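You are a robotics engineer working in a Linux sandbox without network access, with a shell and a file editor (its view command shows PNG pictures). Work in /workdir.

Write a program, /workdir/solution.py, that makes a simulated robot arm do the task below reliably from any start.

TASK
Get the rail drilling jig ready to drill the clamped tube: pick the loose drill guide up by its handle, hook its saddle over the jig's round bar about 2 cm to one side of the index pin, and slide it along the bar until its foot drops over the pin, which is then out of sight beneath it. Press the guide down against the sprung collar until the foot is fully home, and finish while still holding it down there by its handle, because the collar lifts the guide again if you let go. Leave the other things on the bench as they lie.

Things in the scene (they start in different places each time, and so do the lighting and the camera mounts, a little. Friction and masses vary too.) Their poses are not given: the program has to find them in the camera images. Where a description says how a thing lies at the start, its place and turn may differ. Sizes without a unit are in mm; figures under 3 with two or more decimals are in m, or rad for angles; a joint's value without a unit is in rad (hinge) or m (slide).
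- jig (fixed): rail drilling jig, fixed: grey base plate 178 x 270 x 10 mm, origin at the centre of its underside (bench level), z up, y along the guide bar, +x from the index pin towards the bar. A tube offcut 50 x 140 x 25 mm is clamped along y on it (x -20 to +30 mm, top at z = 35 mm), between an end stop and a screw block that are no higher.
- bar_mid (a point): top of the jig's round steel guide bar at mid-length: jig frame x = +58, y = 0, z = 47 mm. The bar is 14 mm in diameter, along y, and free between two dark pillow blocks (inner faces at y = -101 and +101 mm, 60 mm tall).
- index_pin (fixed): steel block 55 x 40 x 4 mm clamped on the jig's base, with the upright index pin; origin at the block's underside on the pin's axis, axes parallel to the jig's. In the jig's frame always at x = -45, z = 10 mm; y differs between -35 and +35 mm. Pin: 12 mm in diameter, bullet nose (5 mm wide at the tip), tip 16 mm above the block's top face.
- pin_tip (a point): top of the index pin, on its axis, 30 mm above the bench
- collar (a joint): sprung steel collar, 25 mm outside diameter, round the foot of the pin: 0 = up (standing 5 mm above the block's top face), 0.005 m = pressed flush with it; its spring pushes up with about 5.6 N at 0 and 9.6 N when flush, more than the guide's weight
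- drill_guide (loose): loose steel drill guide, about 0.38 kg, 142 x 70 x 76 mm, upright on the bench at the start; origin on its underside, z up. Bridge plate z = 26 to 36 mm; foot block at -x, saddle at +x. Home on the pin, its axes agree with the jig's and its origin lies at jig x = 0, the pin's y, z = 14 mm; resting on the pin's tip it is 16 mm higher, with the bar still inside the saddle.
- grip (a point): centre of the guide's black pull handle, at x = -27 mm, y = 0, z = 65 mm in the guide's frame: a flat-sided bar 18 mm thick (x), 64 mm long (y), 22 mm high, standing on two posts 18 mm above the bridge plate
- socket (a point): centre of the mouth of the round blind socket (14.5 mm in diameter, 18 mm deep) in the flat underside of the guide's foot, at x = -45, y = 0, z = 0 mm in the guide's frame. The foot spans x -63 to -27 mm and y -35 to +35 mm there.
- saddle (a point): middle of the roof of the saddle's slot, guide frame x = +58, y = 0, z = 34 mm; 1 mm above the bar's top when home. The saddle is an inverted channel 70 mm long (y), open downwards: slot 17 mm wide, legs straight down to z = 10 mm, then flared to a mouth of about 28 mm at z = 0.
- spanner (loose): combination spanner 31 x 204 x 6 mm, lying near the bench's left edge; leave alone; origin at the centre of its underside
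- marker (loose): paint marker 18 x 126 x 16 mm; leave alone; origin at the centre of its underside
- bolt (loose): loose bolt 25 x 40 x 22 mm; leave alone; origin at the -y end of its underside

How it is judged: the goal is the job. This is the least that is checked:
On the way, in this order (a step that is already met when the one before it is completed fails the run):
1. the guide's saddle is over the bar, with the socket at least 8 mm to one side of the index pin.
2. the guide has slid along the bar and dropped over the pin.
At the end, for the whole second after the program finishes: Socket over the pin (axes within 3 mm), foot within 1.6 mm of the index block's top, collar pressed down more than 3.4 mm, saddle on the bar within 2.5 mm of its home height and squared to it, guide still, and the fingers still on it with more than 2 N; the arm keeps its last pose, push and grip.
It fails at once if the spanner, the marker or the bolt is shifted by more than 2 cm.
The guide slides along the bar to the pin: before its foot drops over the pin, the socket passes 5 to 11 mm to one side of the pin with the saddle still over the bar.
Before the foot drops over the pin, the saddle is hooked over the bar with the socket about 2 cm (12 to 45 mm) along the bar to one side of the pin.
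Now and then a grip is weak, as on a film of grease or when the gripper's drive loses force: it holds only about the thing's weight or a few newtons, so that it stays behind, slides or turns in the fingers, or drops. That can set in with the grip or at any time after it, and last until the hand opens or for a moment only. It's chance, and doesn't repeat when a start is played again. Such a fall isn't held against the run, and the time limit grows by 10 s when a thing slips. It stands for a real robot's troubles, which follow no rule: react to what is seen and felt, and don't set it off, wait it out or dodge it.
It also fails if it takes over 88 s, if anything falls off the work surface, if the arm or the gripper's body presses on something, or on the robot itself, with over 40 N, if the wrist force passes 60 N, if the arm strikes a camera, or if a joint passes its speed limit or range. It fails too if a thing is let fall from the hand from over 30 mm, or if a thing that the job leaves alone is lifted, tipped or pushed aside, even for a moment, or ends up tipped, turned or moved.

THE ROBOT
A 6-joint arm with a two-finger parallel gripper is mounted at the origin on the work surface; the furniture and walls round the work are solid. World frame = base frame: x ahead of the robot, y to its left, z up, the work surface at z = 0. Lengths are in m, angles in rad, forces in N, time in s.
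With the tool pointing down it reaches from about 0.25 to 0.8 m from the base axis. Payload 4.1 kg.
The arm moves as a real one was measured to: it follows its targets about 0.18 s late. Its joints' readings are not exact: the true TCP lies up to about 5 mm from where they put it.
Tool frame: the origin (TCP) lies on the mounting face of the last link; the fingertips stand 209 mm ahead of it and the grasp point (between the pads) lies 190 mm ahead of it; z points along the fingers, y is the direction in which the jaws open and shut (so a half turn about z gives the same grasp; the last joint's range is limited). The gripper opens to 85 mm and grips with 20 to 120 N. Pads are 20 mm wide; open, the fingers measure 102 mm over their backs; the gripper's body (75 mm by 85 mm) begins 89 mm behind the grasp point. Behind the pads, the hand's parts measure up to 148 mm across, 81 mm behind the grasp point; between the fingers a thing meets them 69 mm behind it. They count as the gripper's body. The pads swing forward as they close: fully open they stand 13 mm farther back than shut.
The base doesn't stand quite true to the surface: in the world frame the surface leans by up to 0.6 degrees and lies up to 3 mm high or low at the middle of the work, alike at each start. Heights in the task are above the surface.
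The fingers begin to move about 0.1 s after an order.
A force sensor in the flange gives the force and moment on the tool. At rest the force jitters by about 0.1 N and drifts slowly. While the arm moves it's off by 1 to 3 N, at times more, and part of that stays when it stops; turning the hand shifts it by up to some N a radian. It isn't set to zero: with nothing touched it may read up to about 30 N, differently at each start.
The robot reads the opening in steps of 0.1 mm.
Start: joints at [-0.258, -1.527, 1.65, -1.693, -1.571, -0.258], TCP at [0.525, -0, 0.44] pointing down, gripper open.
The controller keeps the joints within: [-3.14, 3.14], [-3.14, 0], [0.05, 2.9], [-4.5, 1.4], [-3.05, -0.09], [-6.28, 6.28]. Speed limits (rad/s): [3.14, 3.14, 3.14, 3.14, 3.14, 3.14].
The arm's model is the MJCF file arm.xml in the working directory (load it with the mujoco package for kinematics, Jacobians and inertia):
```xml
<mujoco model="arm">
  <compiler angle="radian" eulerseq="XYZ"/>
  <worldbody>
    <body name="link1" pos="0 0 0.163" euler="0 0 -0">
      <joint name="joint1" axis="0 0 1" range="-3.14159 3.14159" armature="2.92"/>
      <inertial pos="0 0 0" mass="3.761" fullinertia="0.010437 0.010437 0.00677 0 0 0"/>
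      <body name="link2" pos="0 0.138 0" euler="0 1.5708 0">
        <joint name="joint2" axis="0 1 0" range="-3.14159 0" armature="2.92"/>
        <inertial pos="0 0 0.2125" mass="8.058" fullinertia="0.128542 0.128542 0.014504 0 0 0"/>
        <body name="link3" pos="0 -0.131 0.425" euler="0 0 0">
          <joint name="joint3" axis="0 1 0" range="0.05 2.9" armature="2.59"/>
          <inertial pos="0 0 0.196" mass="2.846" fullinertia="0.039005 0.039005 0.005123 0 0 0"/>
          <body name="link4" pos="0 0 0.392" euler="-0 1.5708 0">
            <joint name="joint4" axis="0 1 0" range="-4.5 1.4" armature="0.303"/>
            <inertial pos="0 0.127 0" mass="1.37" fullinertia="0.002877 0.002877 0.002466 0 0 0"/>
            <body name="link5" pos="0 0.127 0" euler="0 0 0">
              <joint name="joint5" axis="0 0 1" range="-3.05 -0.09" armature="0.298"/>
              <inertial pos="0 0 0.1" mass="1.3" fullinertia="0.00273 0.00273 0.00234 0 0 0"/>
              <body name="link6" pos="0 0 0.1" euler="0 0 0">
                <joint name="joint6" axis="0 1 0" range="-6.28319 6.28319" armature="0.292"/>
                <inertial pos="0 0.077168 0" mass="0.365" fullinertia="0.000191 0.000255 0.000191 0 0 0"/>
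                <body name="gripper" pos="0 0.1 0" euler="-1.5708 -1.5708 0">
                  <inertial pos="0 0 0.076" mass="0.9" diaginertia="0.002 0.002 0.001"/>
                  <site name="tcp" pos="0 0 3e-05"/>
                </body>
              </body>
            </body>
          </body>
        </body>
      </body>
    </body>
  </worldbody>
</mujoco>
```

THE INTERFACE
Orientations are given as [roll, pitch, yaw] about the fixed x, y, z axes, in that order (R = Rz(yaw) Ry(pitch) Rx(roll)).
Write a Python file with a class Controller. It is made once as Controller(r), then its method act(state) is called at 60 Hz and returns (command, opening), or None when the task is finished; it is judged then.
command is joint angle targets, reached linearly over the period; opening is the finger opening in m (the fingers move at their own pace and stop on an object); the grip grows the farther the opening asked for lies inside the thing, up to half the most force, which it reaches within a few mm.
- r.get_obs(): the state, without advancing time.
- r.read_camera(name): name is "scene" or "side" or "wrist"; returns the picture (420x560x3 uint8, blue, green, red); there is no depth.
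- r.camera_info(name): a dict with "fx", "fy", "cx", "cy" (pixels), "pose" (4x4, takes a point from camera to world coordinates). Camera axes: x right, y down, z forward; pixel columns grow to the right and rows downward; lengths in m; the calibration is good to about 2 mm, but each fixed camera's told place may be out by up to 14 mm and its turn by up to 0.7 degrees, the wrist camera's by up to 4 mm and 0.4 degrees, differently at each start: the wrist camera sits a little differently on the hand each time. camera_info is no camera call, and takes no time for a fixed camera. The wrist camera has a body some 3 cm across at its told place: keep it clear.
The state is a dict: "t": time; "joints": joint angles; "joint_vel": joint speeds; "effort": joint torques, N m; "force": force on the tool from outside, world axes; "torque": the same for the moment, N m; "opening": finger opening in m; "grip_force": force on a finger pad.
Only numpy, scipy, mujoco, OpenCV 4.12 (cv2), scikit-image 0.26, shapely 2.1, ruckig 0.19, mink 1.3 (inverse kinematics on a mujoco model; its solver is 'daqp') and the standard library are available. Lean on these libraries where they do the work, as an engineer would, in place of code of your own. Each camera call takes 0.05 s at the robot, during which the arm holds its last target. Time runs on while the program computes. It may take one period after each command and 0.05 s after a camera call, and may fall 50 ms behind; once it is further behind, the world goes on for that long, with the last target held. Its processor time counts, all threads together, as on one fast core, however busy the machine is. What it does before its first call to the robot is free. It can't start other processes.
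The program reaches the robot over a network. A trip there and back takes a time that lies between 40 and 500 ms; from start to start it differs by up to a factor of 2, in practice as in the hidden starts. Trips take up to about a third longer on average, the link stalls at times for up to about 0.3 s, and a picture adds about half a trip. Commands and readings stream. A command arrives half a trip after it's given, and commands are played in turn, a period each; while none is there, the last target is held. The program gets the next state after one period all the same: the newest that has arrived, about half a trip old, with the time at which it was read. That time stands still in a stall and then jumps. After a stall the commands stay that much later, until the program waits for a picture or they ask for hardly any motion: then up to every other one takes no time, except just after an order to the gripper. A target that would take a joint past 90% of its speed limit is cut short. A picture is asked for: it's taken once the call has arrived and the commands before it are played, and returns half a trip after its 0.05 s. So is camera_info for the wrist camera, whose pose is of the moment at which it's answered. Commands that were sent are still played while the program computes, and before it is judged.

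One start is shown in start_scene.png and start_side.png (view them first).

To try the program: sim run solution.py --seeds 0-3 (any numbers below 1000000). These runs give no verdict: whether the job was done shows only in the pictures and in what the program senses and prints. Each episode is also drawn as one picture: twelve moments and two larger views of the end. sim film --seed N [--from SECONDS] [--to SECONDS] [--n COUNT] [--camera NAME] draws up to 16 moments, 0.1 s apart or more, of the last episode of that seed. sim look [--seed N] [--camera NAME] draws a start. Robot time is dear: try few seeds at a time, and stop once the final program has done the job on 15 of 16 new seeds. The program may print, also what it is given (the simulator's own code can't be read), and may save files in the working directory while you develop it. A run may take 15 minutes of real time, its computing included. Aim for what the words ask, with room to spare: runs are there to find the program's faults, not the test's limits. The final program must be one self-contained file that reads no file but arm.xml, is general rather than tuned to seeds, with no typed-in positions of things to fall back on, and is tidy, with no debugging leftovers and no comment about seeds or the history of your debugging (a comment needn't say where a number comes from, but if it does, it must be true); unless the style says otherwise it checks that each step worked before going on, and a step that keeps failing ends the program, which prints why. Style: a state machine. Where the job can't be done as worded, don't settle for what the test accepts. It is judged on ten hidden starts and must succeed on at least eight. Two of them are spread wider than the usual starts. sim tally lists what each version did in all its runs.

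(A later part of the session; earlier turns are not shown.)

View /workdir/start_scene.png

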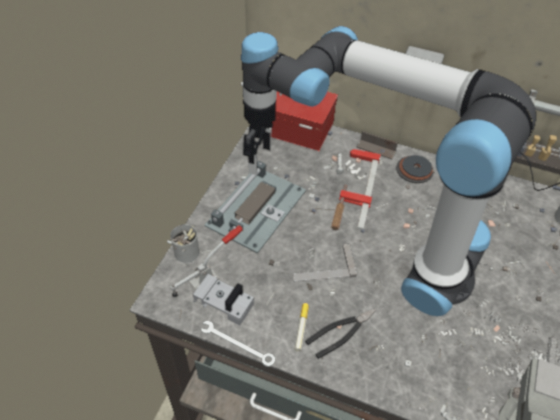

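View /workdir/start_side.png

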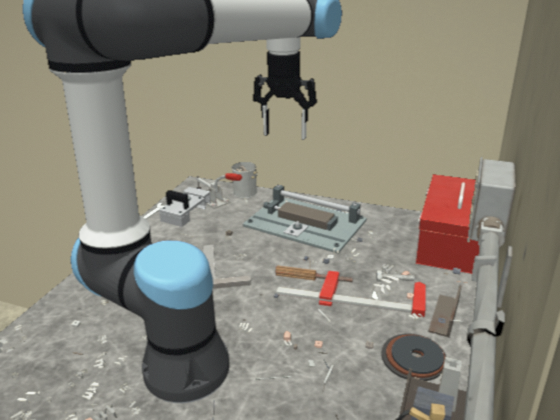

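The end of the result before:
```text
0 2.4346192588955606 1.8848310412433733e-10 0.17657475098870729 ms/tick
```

```bash
cd /workdir; sim run solution.py --seeds 1000-1005
```

```text
seed 1000: ran (37.64 s, 1.63 s of it while the program computed)
  peaks (forces smoothed over 0.04 s; joint_speed as a share of its limit): {'wrist_N': 26.59, 'joint_speed': 0.46}
  printed:
    Done: socket 0.8 mm from the pin's axis, foot +0.7 mm from home, held down with 20 N.
seed 1001: ran (36.53 s, 1.72 s of it while the program computed)
  peaks (forces smoothed over 0.04 s; joint_speed as a share of its limit): {'wrist_N': 22.12, 'joint_speed': 0.42}
  printed:
    Done: socket 0.5 mm from the pin's axis, foot +0.2 mm from home, held down with 20 N.
seed 1002: ran (36.18 s, 2.26 s of it while the program computed)
  peaks (forces smoothed over 0.04 s; joint_speed as a share of its limit): {'wrist_N': 16.41, 'joint_speed': 0.5}
  printed:
    Done: socket 0.4 mm from the pin's axis, foot -0.3 mm from home, held down with 19 N.
seed 1003: ran (38.93 s, 1.68 s of it while the program computed)
  peaks (forces smoothed over 0.04 s; joint_speed as a share of its limit): {'wrist_N': 16.83, 'joint_speed': 0.42}
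  printed:
    Done: socket 0.4 mm from the pin's axis, foot +0.3 mm from home, held down with 21 N.
seed 1004: ran (31.17 s, 1.63 s of it while the program computed)
  peaks (forces smoothed over 0.04 s; joint_speed as a share of its limit): {'wrist_N': 17.39, 'joint_speed': 0.48}
  printed:
    Done: socket 0.3 mm from the pin's axis, foot +0.1 mm from home, held down with 21 N.
seed 1005: ran (34.38 s, 1.68 s of it while the program computed)
  peaks (forces smoothed over 0.04 s; joint_speed as a share of its limit): {'wrist_N': 17.07, 'joint_speed': 0.42}
  printed:
    Done: socket 0.6 mm from the pin's axis, foot +0.2 mm from home, held down with 21 N.
seed 1000 drawn, picture: /workdir/pics/film_21_1000.png
seed 1001 drawn, picture: /workdir/pics/film_21_1001.png
seed 1002 drawn, picture: /workdir/pics/film_21_1002.png
seed 1003 drawn, picture: /workdir/pics/film_21_1003.png
seed 1004 drawn, picture: /workdir/pics/film_21_1004.png
seed 1005 drawn, picture: /workdir/pics/film_21_1005.png
6 run
```

View /workdir/pics/film_21_1000.png

```bash
cd /workdir; sim run solution.py --seeds 1006-1010
```

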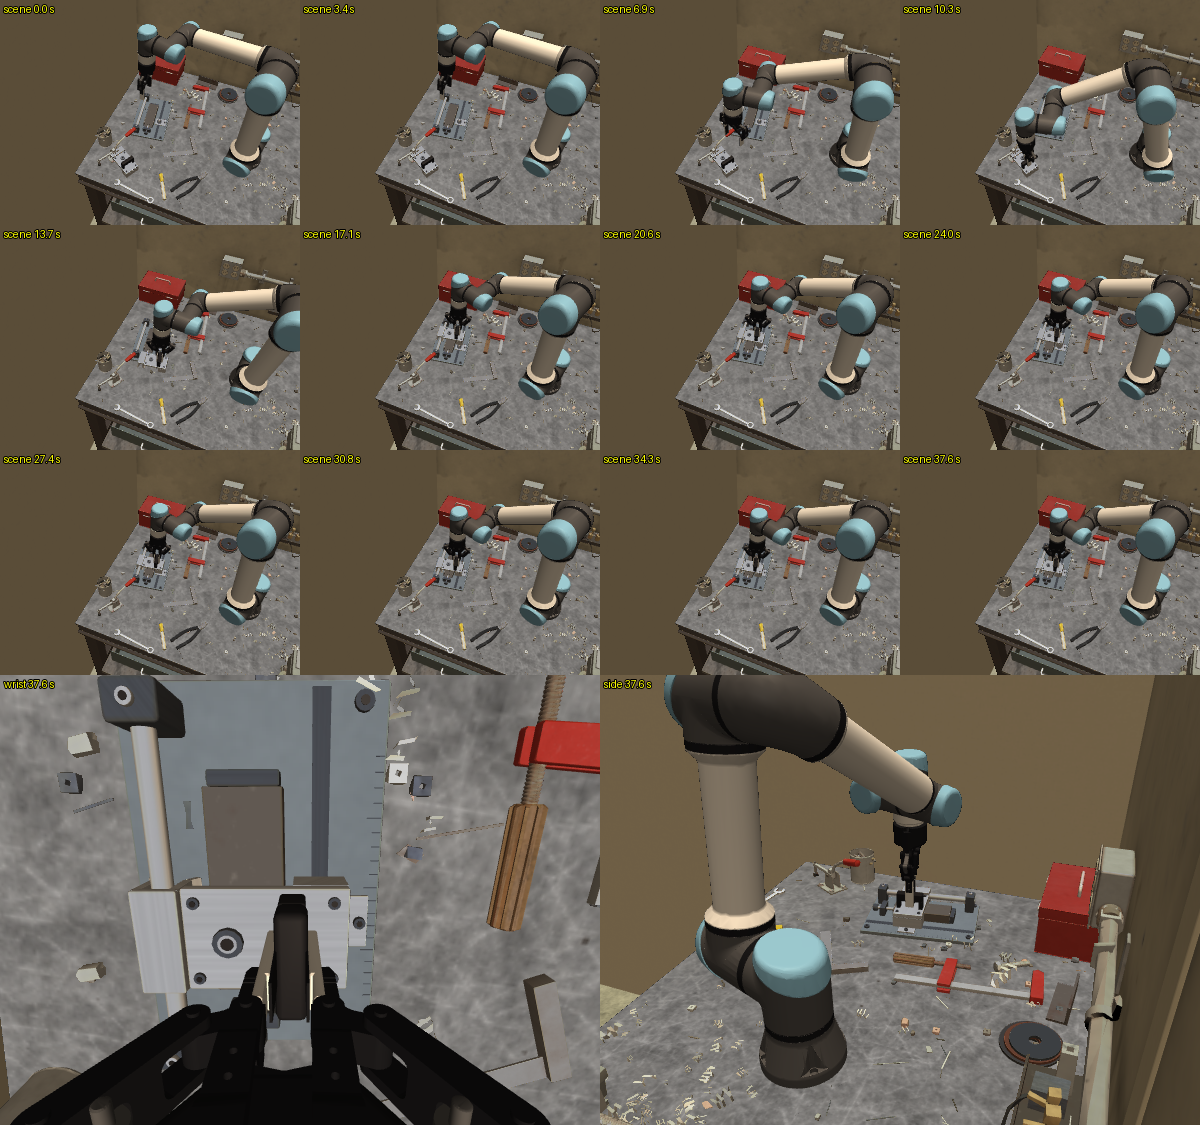

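```text
seed 1006: ran (35.08 s, 1.68 s of it while the program computed)
  peaks (forces smoothed over 0.04 s; joint_speed as a share of its limit): {'wrist_N': 21.95, 'joint_speed': 0.46}
  printed:
    Done: socket 0.5 mm from the pin's axis, foot +0.5 mm from home, held down with 21 N.
seed 1007: ran (33.67 s, 1.68 s of it while the program computed)
  peaks (forces smoothed over 0.04 s; joint_speed as a share of its limit): {'wrist_N': 17.58, 'joint_speed': 0.44}
  printed:
    Done: socket 0.6 mm from the pin's axis, foot +0.1 mm from home, held down with 22 N.
seed 1008: ran (36.98 s, 1.72 s of it while the program computed)
  peaks (forces smoothed over 0.04 s; joint_speed as a share of its limit): {'wrist_N': 18.26, 'joint_speed': 0.44}
  printed:
    Done: socket 0.8 mm from the pin's axis, foot +0.1 mm from home, held down with 22 N.
seed 1009: ran (33.34 s, 1.72 s of it while the program computed)
  peaks (forces smoothed over 0.04 s; joint_speed as a share of its limit): {'wrist_N': 14.77, 'joint_speed': 0.46}
  printed:
    Done: socket 0.3 mm from the pin's axis, foot +0.2 mm from home, held down with 18 N.
seed 1010: ran (34.22 s, 1.76 s of it while the program computed)
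  peaks (forces smoothed over 0.04 s; joint_speed as a share of its limit): {'wrist_N': 17.01, 'joint_speed': 0.44}
  printed:
    Done: socket 0.1 mm from the pin's axis, foot +0.5 mm from home, held down with 21 N.
seed 1006 drawn, picture: /workdir/pics/film_26_1006.png
seed 1007 drawn, picture: /workdir/pics/film_26_1007.png
seed 1008 drawn, picture: /workdir/pics/film_26_1008.png
seed 1009 drawn, picture: /workdir/pics/film_26_1009.png
seed 1010 drawn, picture: /workdir/pics/film_26_1010.png
5 run
```

```bash
cd /workdir; sim run solution.py --seeds 1011-1015; sim tally solution.py; python - <<'E'
import cv2,glob,numpy as np
ims=[]
for s in range(1000,1016):
    im=cv2.imread(sorted(glob.glob(f'pics/film_*_{s}.png'))[-1])
    t=np.hstack([cv2.resize(im[675:,:600],(300,225),interpolation=cv2.INTER_AREA),im[0:225,60:250],im[450:675,960:1150]]); cv2.putText(t,str(s),(5,220),0,.7,(0,255,255),2); ims.append(t)
ims+=[ims[0]*0]*2
cv2.imwrite('m.png',np.vstack([np.hstack(ims[i:i+3]) for i in range(0,18,3)]))
E
```

View /workdir/m.png

```text
seed 1011: ran (34.02 s, 1.7 s of it while the program computed)
  peaks (forces smoothed over 0.04 s; joint_speed as a share of its limit): {'wrist_N': 17.93, 'joint_speed': 0.42}
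  printed:
    Done: socket 0.6 mm from the pin's axis, foot +0.3 mm from home, held down with 21 N.
seed 1012: ran (40.82 s, 1.7 s of it while the program computed)
  peaks (forces smoothed over 0.04 s; joint_speed as a share of its limit): {'wrist_N': 15.01, 'joint_speed': 0.44}
  printed:
    12.4 s: the guide slipped on lifting; going to RELEASE
    Done: socket 0.5 mm from the pin's axis, foot -0.1 mm from home, held down with 18 N.
seed 1013: ran (40.53 s, 1.73 s of it while the program computed)
  peaks (forces smoothed over 0.04 s; joint_speed as a share of its limit): {'wrist_N': 19.61, 'joint_speed': 0.43}
  printed:
    Done: socket 0.4 mm from the pin's axis, foot +0.6 mm from home, held down with 21 N.
seed 1014: ran (36.18 s, 1.71 s of it while the program computed)
  peaks (forces smoothed over 0.04 s; joint_speed as a share of its limit): {'wrist_N': 16.2, 'joint_speed': 0.49}
  printed:
    Done: socket 0.3 mm from the pin's axis, foot -0.0 mm from home, held down with 20 N.
seed 1015: ran (54.93 s, 1.68 s of it while the program computed)
  peaks (forces smoothed over 0.04 s; joint_speed as a share of its limit): {'wrist_N': 26.81, 'joint_speed': 0.45}
  printed:
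    13.9 s: the guide slipped on lifting; going to RELEASE
    22.4 s: the guide slipped on lifting; going to RELEASE
    Done: socket 0.7 mm from the pin's axis, foot -0.1 mm from home, held down with 20 N.
seed 1011 drawn, picture: /workdir/pics/film_31_1011.png
seed 1012 drawn, picture: /workdir/pics/film_31_1012.png
seed 1013 drawn, picture: /workdir/pics/film_31_1013.png
seed 1014 drawn, picture: /workdir/pics/film_31_1014.png
seed 1015 drawn, picture: /workdir/pics/film_31_1015.png
5 run
versions 1-2: 2 runs
version 3, dev/p2.py: 1 runs, on seeds 3; peak wrist force 25 N, highest fall 0 mm, largest shift of a thing to be left alone 0 mm
version 4, dev/dbg.py: 3 runs, on seeds 1-2,6; peak wrist force 22 N, highest fall 0 mm, largest shift of a thing to be left alone 0 mm
version 5, dev/inj_4_carry_95.py: 1 runs, on seeds 4; peak wrist force 20 N, highest fall 40 mm, largest shift of a thing to be left alone 0 mm
version 6, dev/inj_5_hook_5.py: 1 runs, on seeds 5; peak wrist force 18 N, highest fall 17 mm, largest shift of a thing to be left alone 0 mm
version 7, dev/inj_8_hook_52.py: 1 runs, on seeds 8; peak wrist force 63 N, highest fall 15 mm, largest shift of a thing to be left alone 0 mm
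version 8, dev/inj_7_carry_118.py: 1 runs, on seeds 7; peak wrist force 20 N, highest fall 27 mm, largest shift of a thing to be left alone 0 mm
version 9, dev/inj_9_slide_25.py: 1 runs, on seeds 9; peak wrist force 16 N, highest fall 0 mm, largest shift of a thing to be left alone 0 mm
version 10, dev/inj_10_carry_60.py: 1 runs, on seeds 10; peak wrist force 15 N, highest fall 4 mm, largest shift of a thing to be left alone 0 mm
version 11, dev/inj_8_hook_130.py: 1 runs, on seeds 8; peak wrist force 21 N, highest fall 11 mm, largest shift of a thing to be left alone 0 mm
version 12, dev/inj_12_carry_25.py: 1 runs, on seeds 12; peak wrist force 16 N, highest fall 2 mm, largest shift of a thing to be left alone 0 mm
version 13, dev/inj_11_carry_70.py: 1 runs, on seeds 11; peak wrist force 15 N, highest fall 0 mm, largest shift of a thing to be left alone 0 mm
version 14, solution.py as it stands: 16 runs, on seeds 1000-1015; peak wrist force 27 N, highest fall 0 mm, largest shift of a thing to be left alone 0 mm
```

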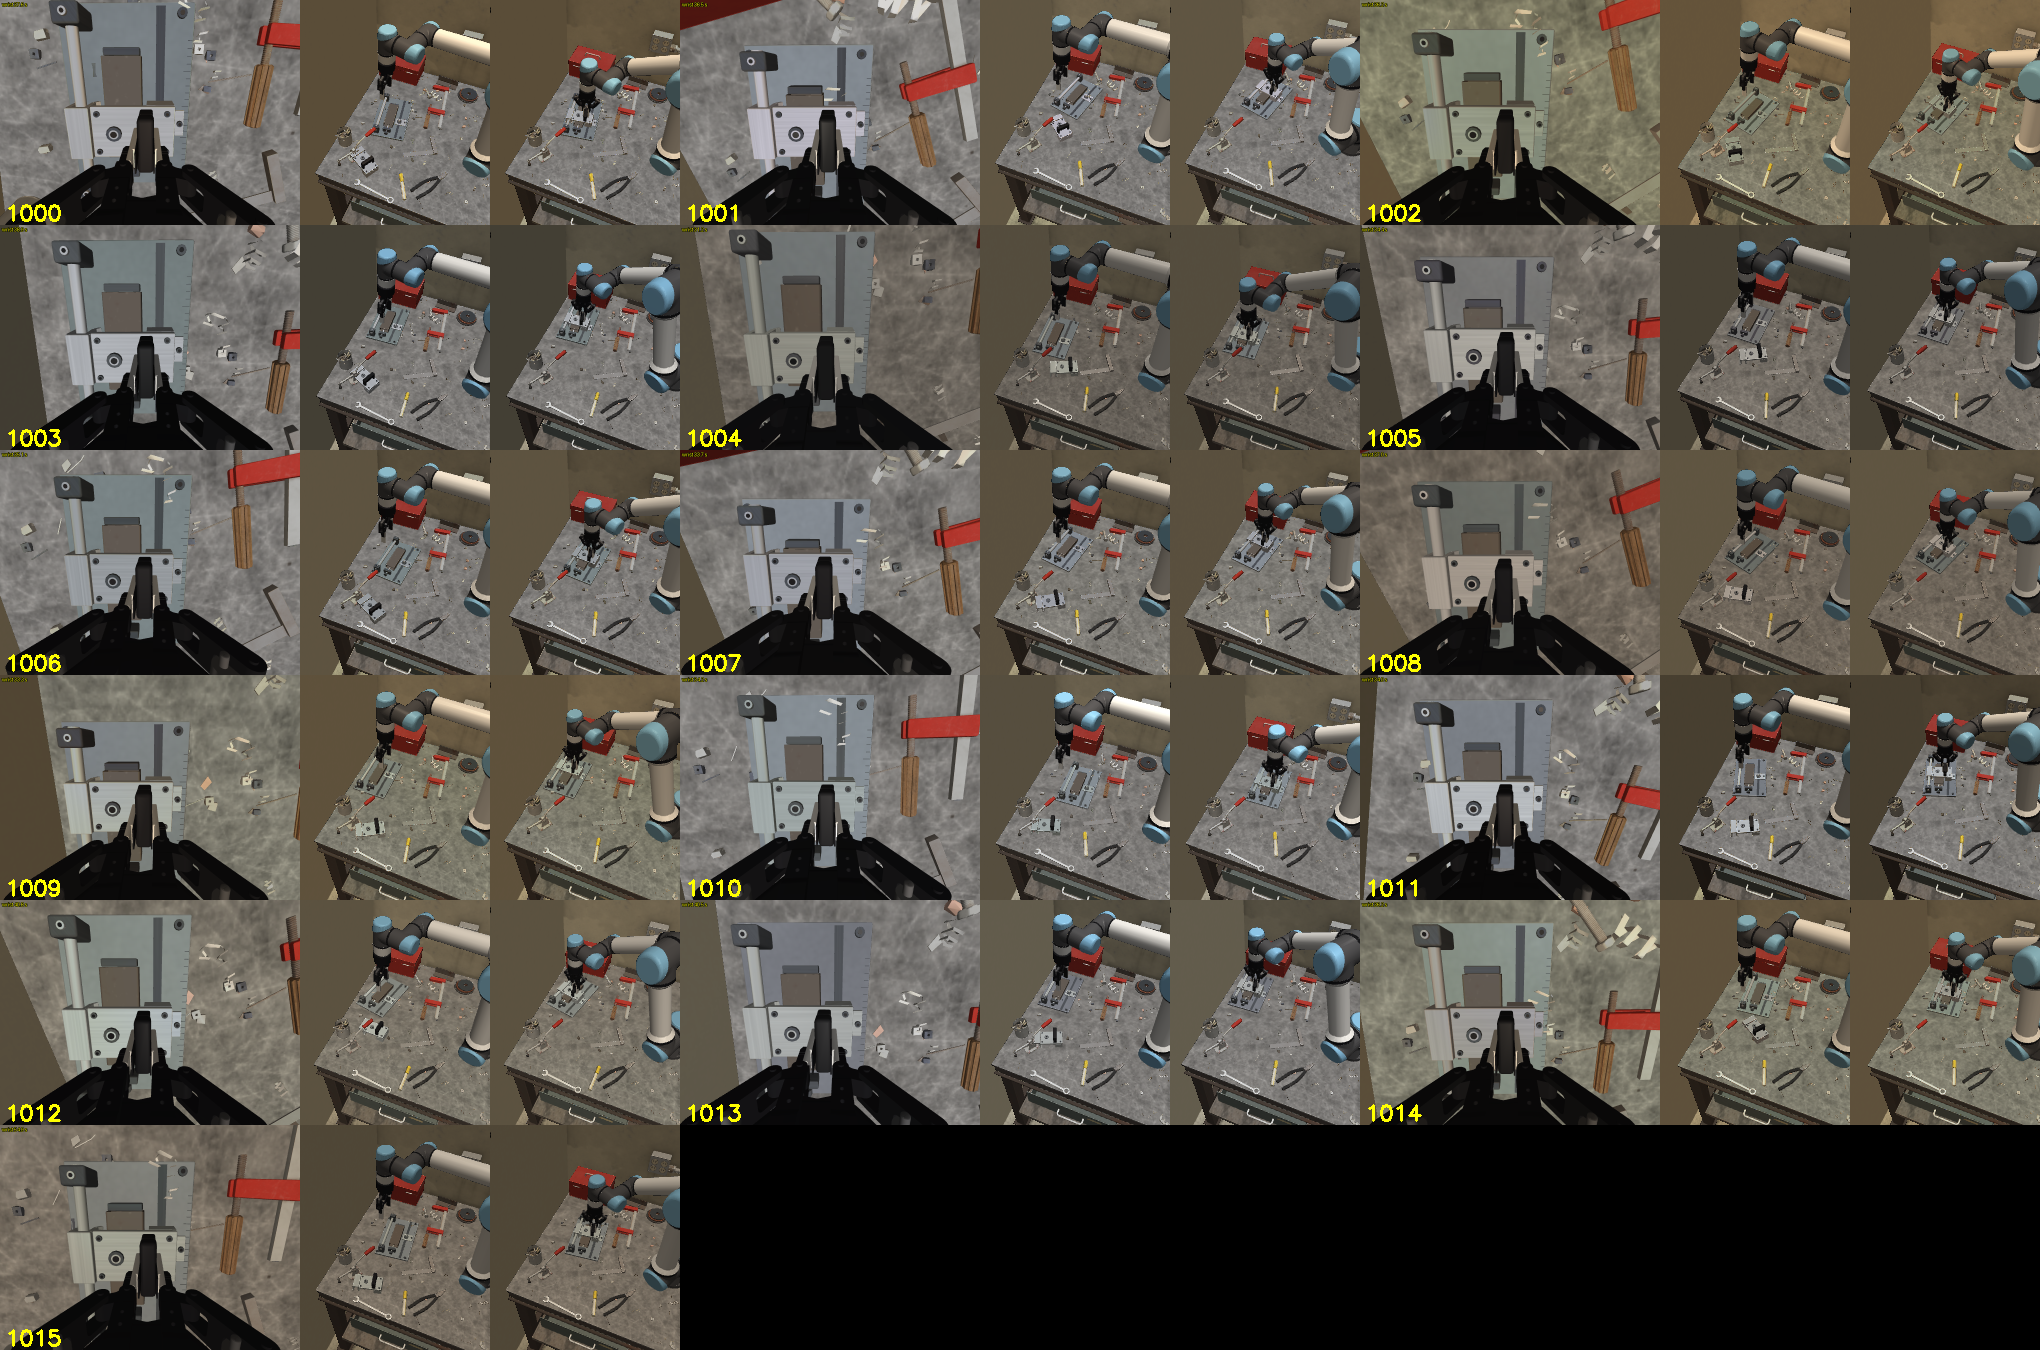

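```bash
cd /workdir; sim film --seed 1012 --from 9.5 --to 13 --n 8 --camera wrist; sim film --seed 1015 --from 10.5 --to 23.5 --n 16 --camera wrist
```

```text
picture: /workdir/pics/part_1_1012.png
picture: /workdir/pics/part_2_1015.png
```

View /workdir/pics/part_1_1012.png

View /workdir/pics/part_2_1015.png

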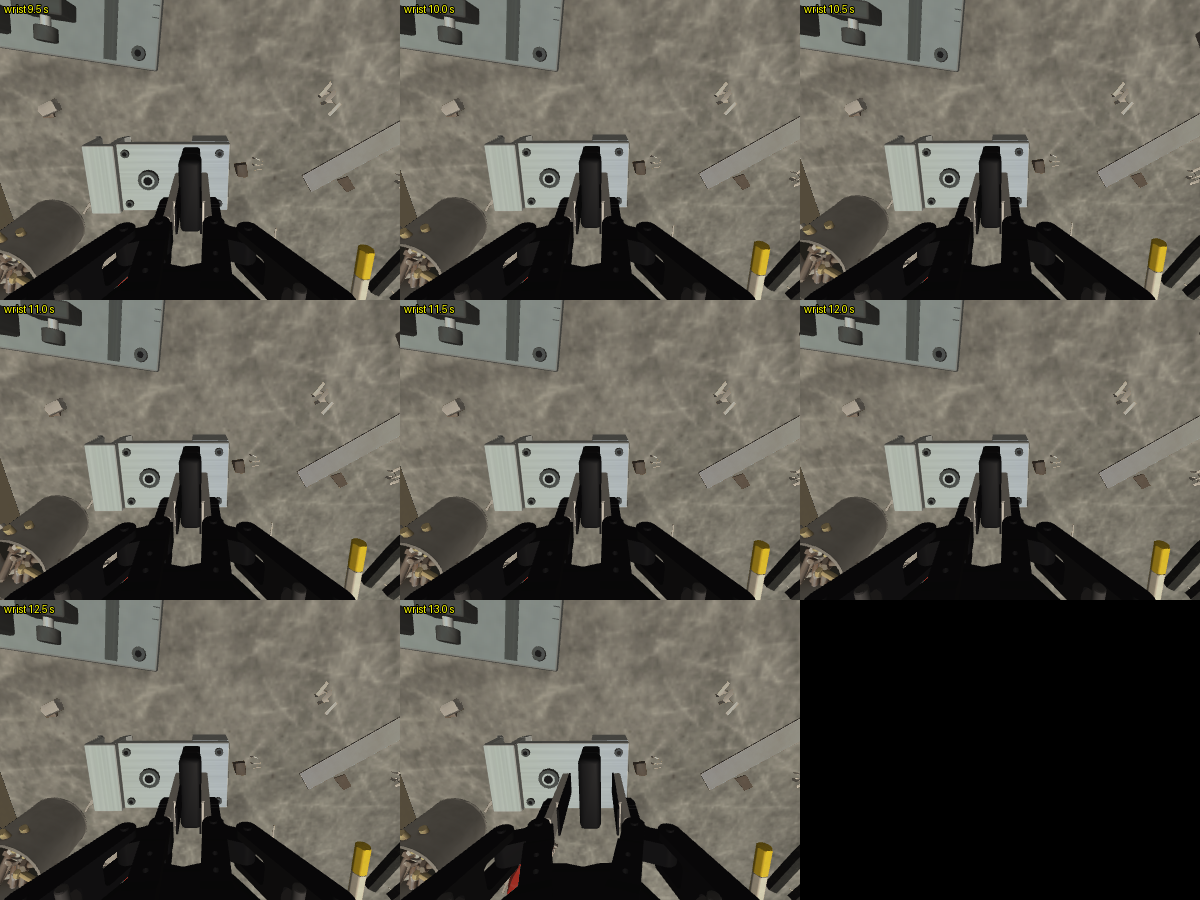

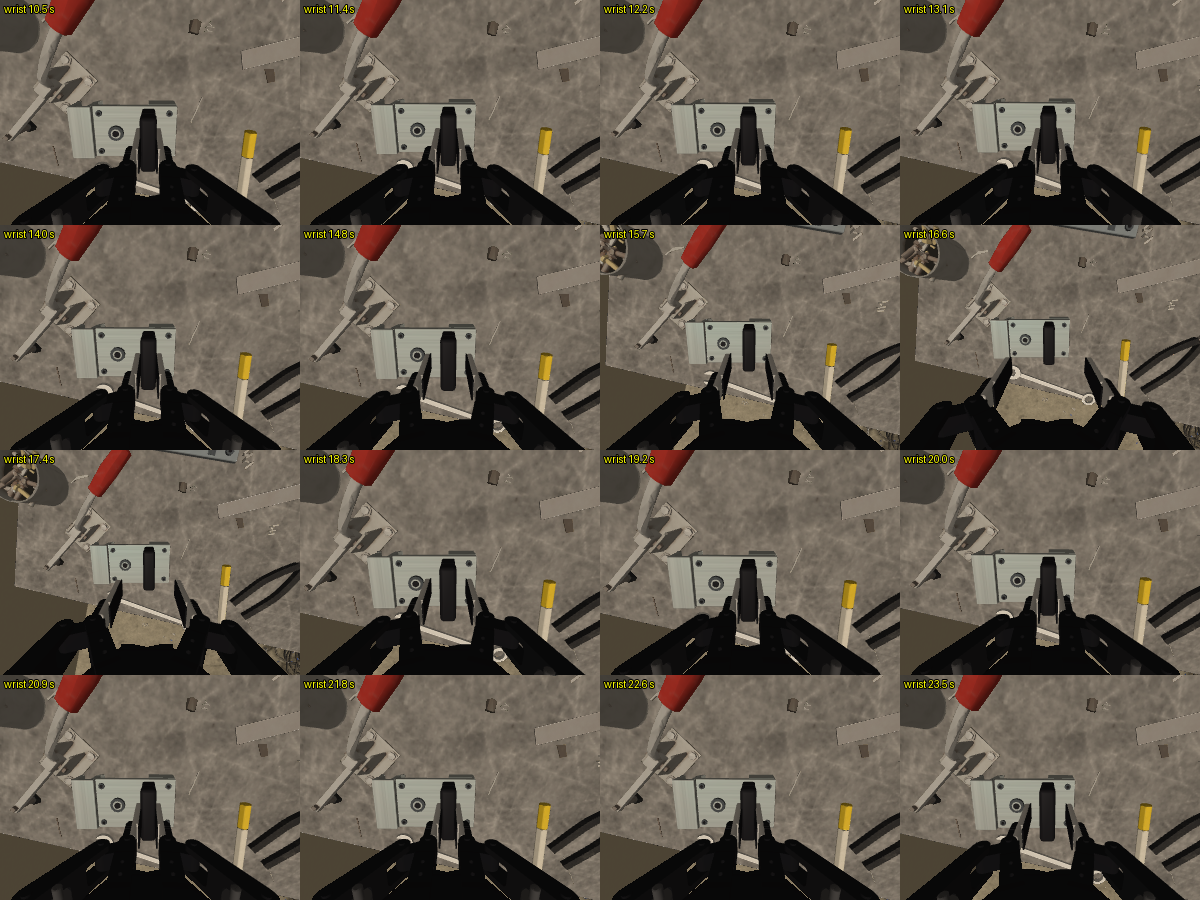

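```bash
cd /workdir; rm -rf o1 o2 o3 m.png m2.png m3.png data dev __pycache__; ls; grep -n -i -E "seed|debug|pickle|open\(" solution.py; sim tally solution.py | tail -1
```

```text
arm.xml
pics
solution.py
start_scene.png
start_side.png
version 14, solution.py as it stands: 16 runs, on seeds 1000-1015; peak wrist force 27 N, highest fall 0 mm, largest shift of a thing to be left alone 0 mm
```

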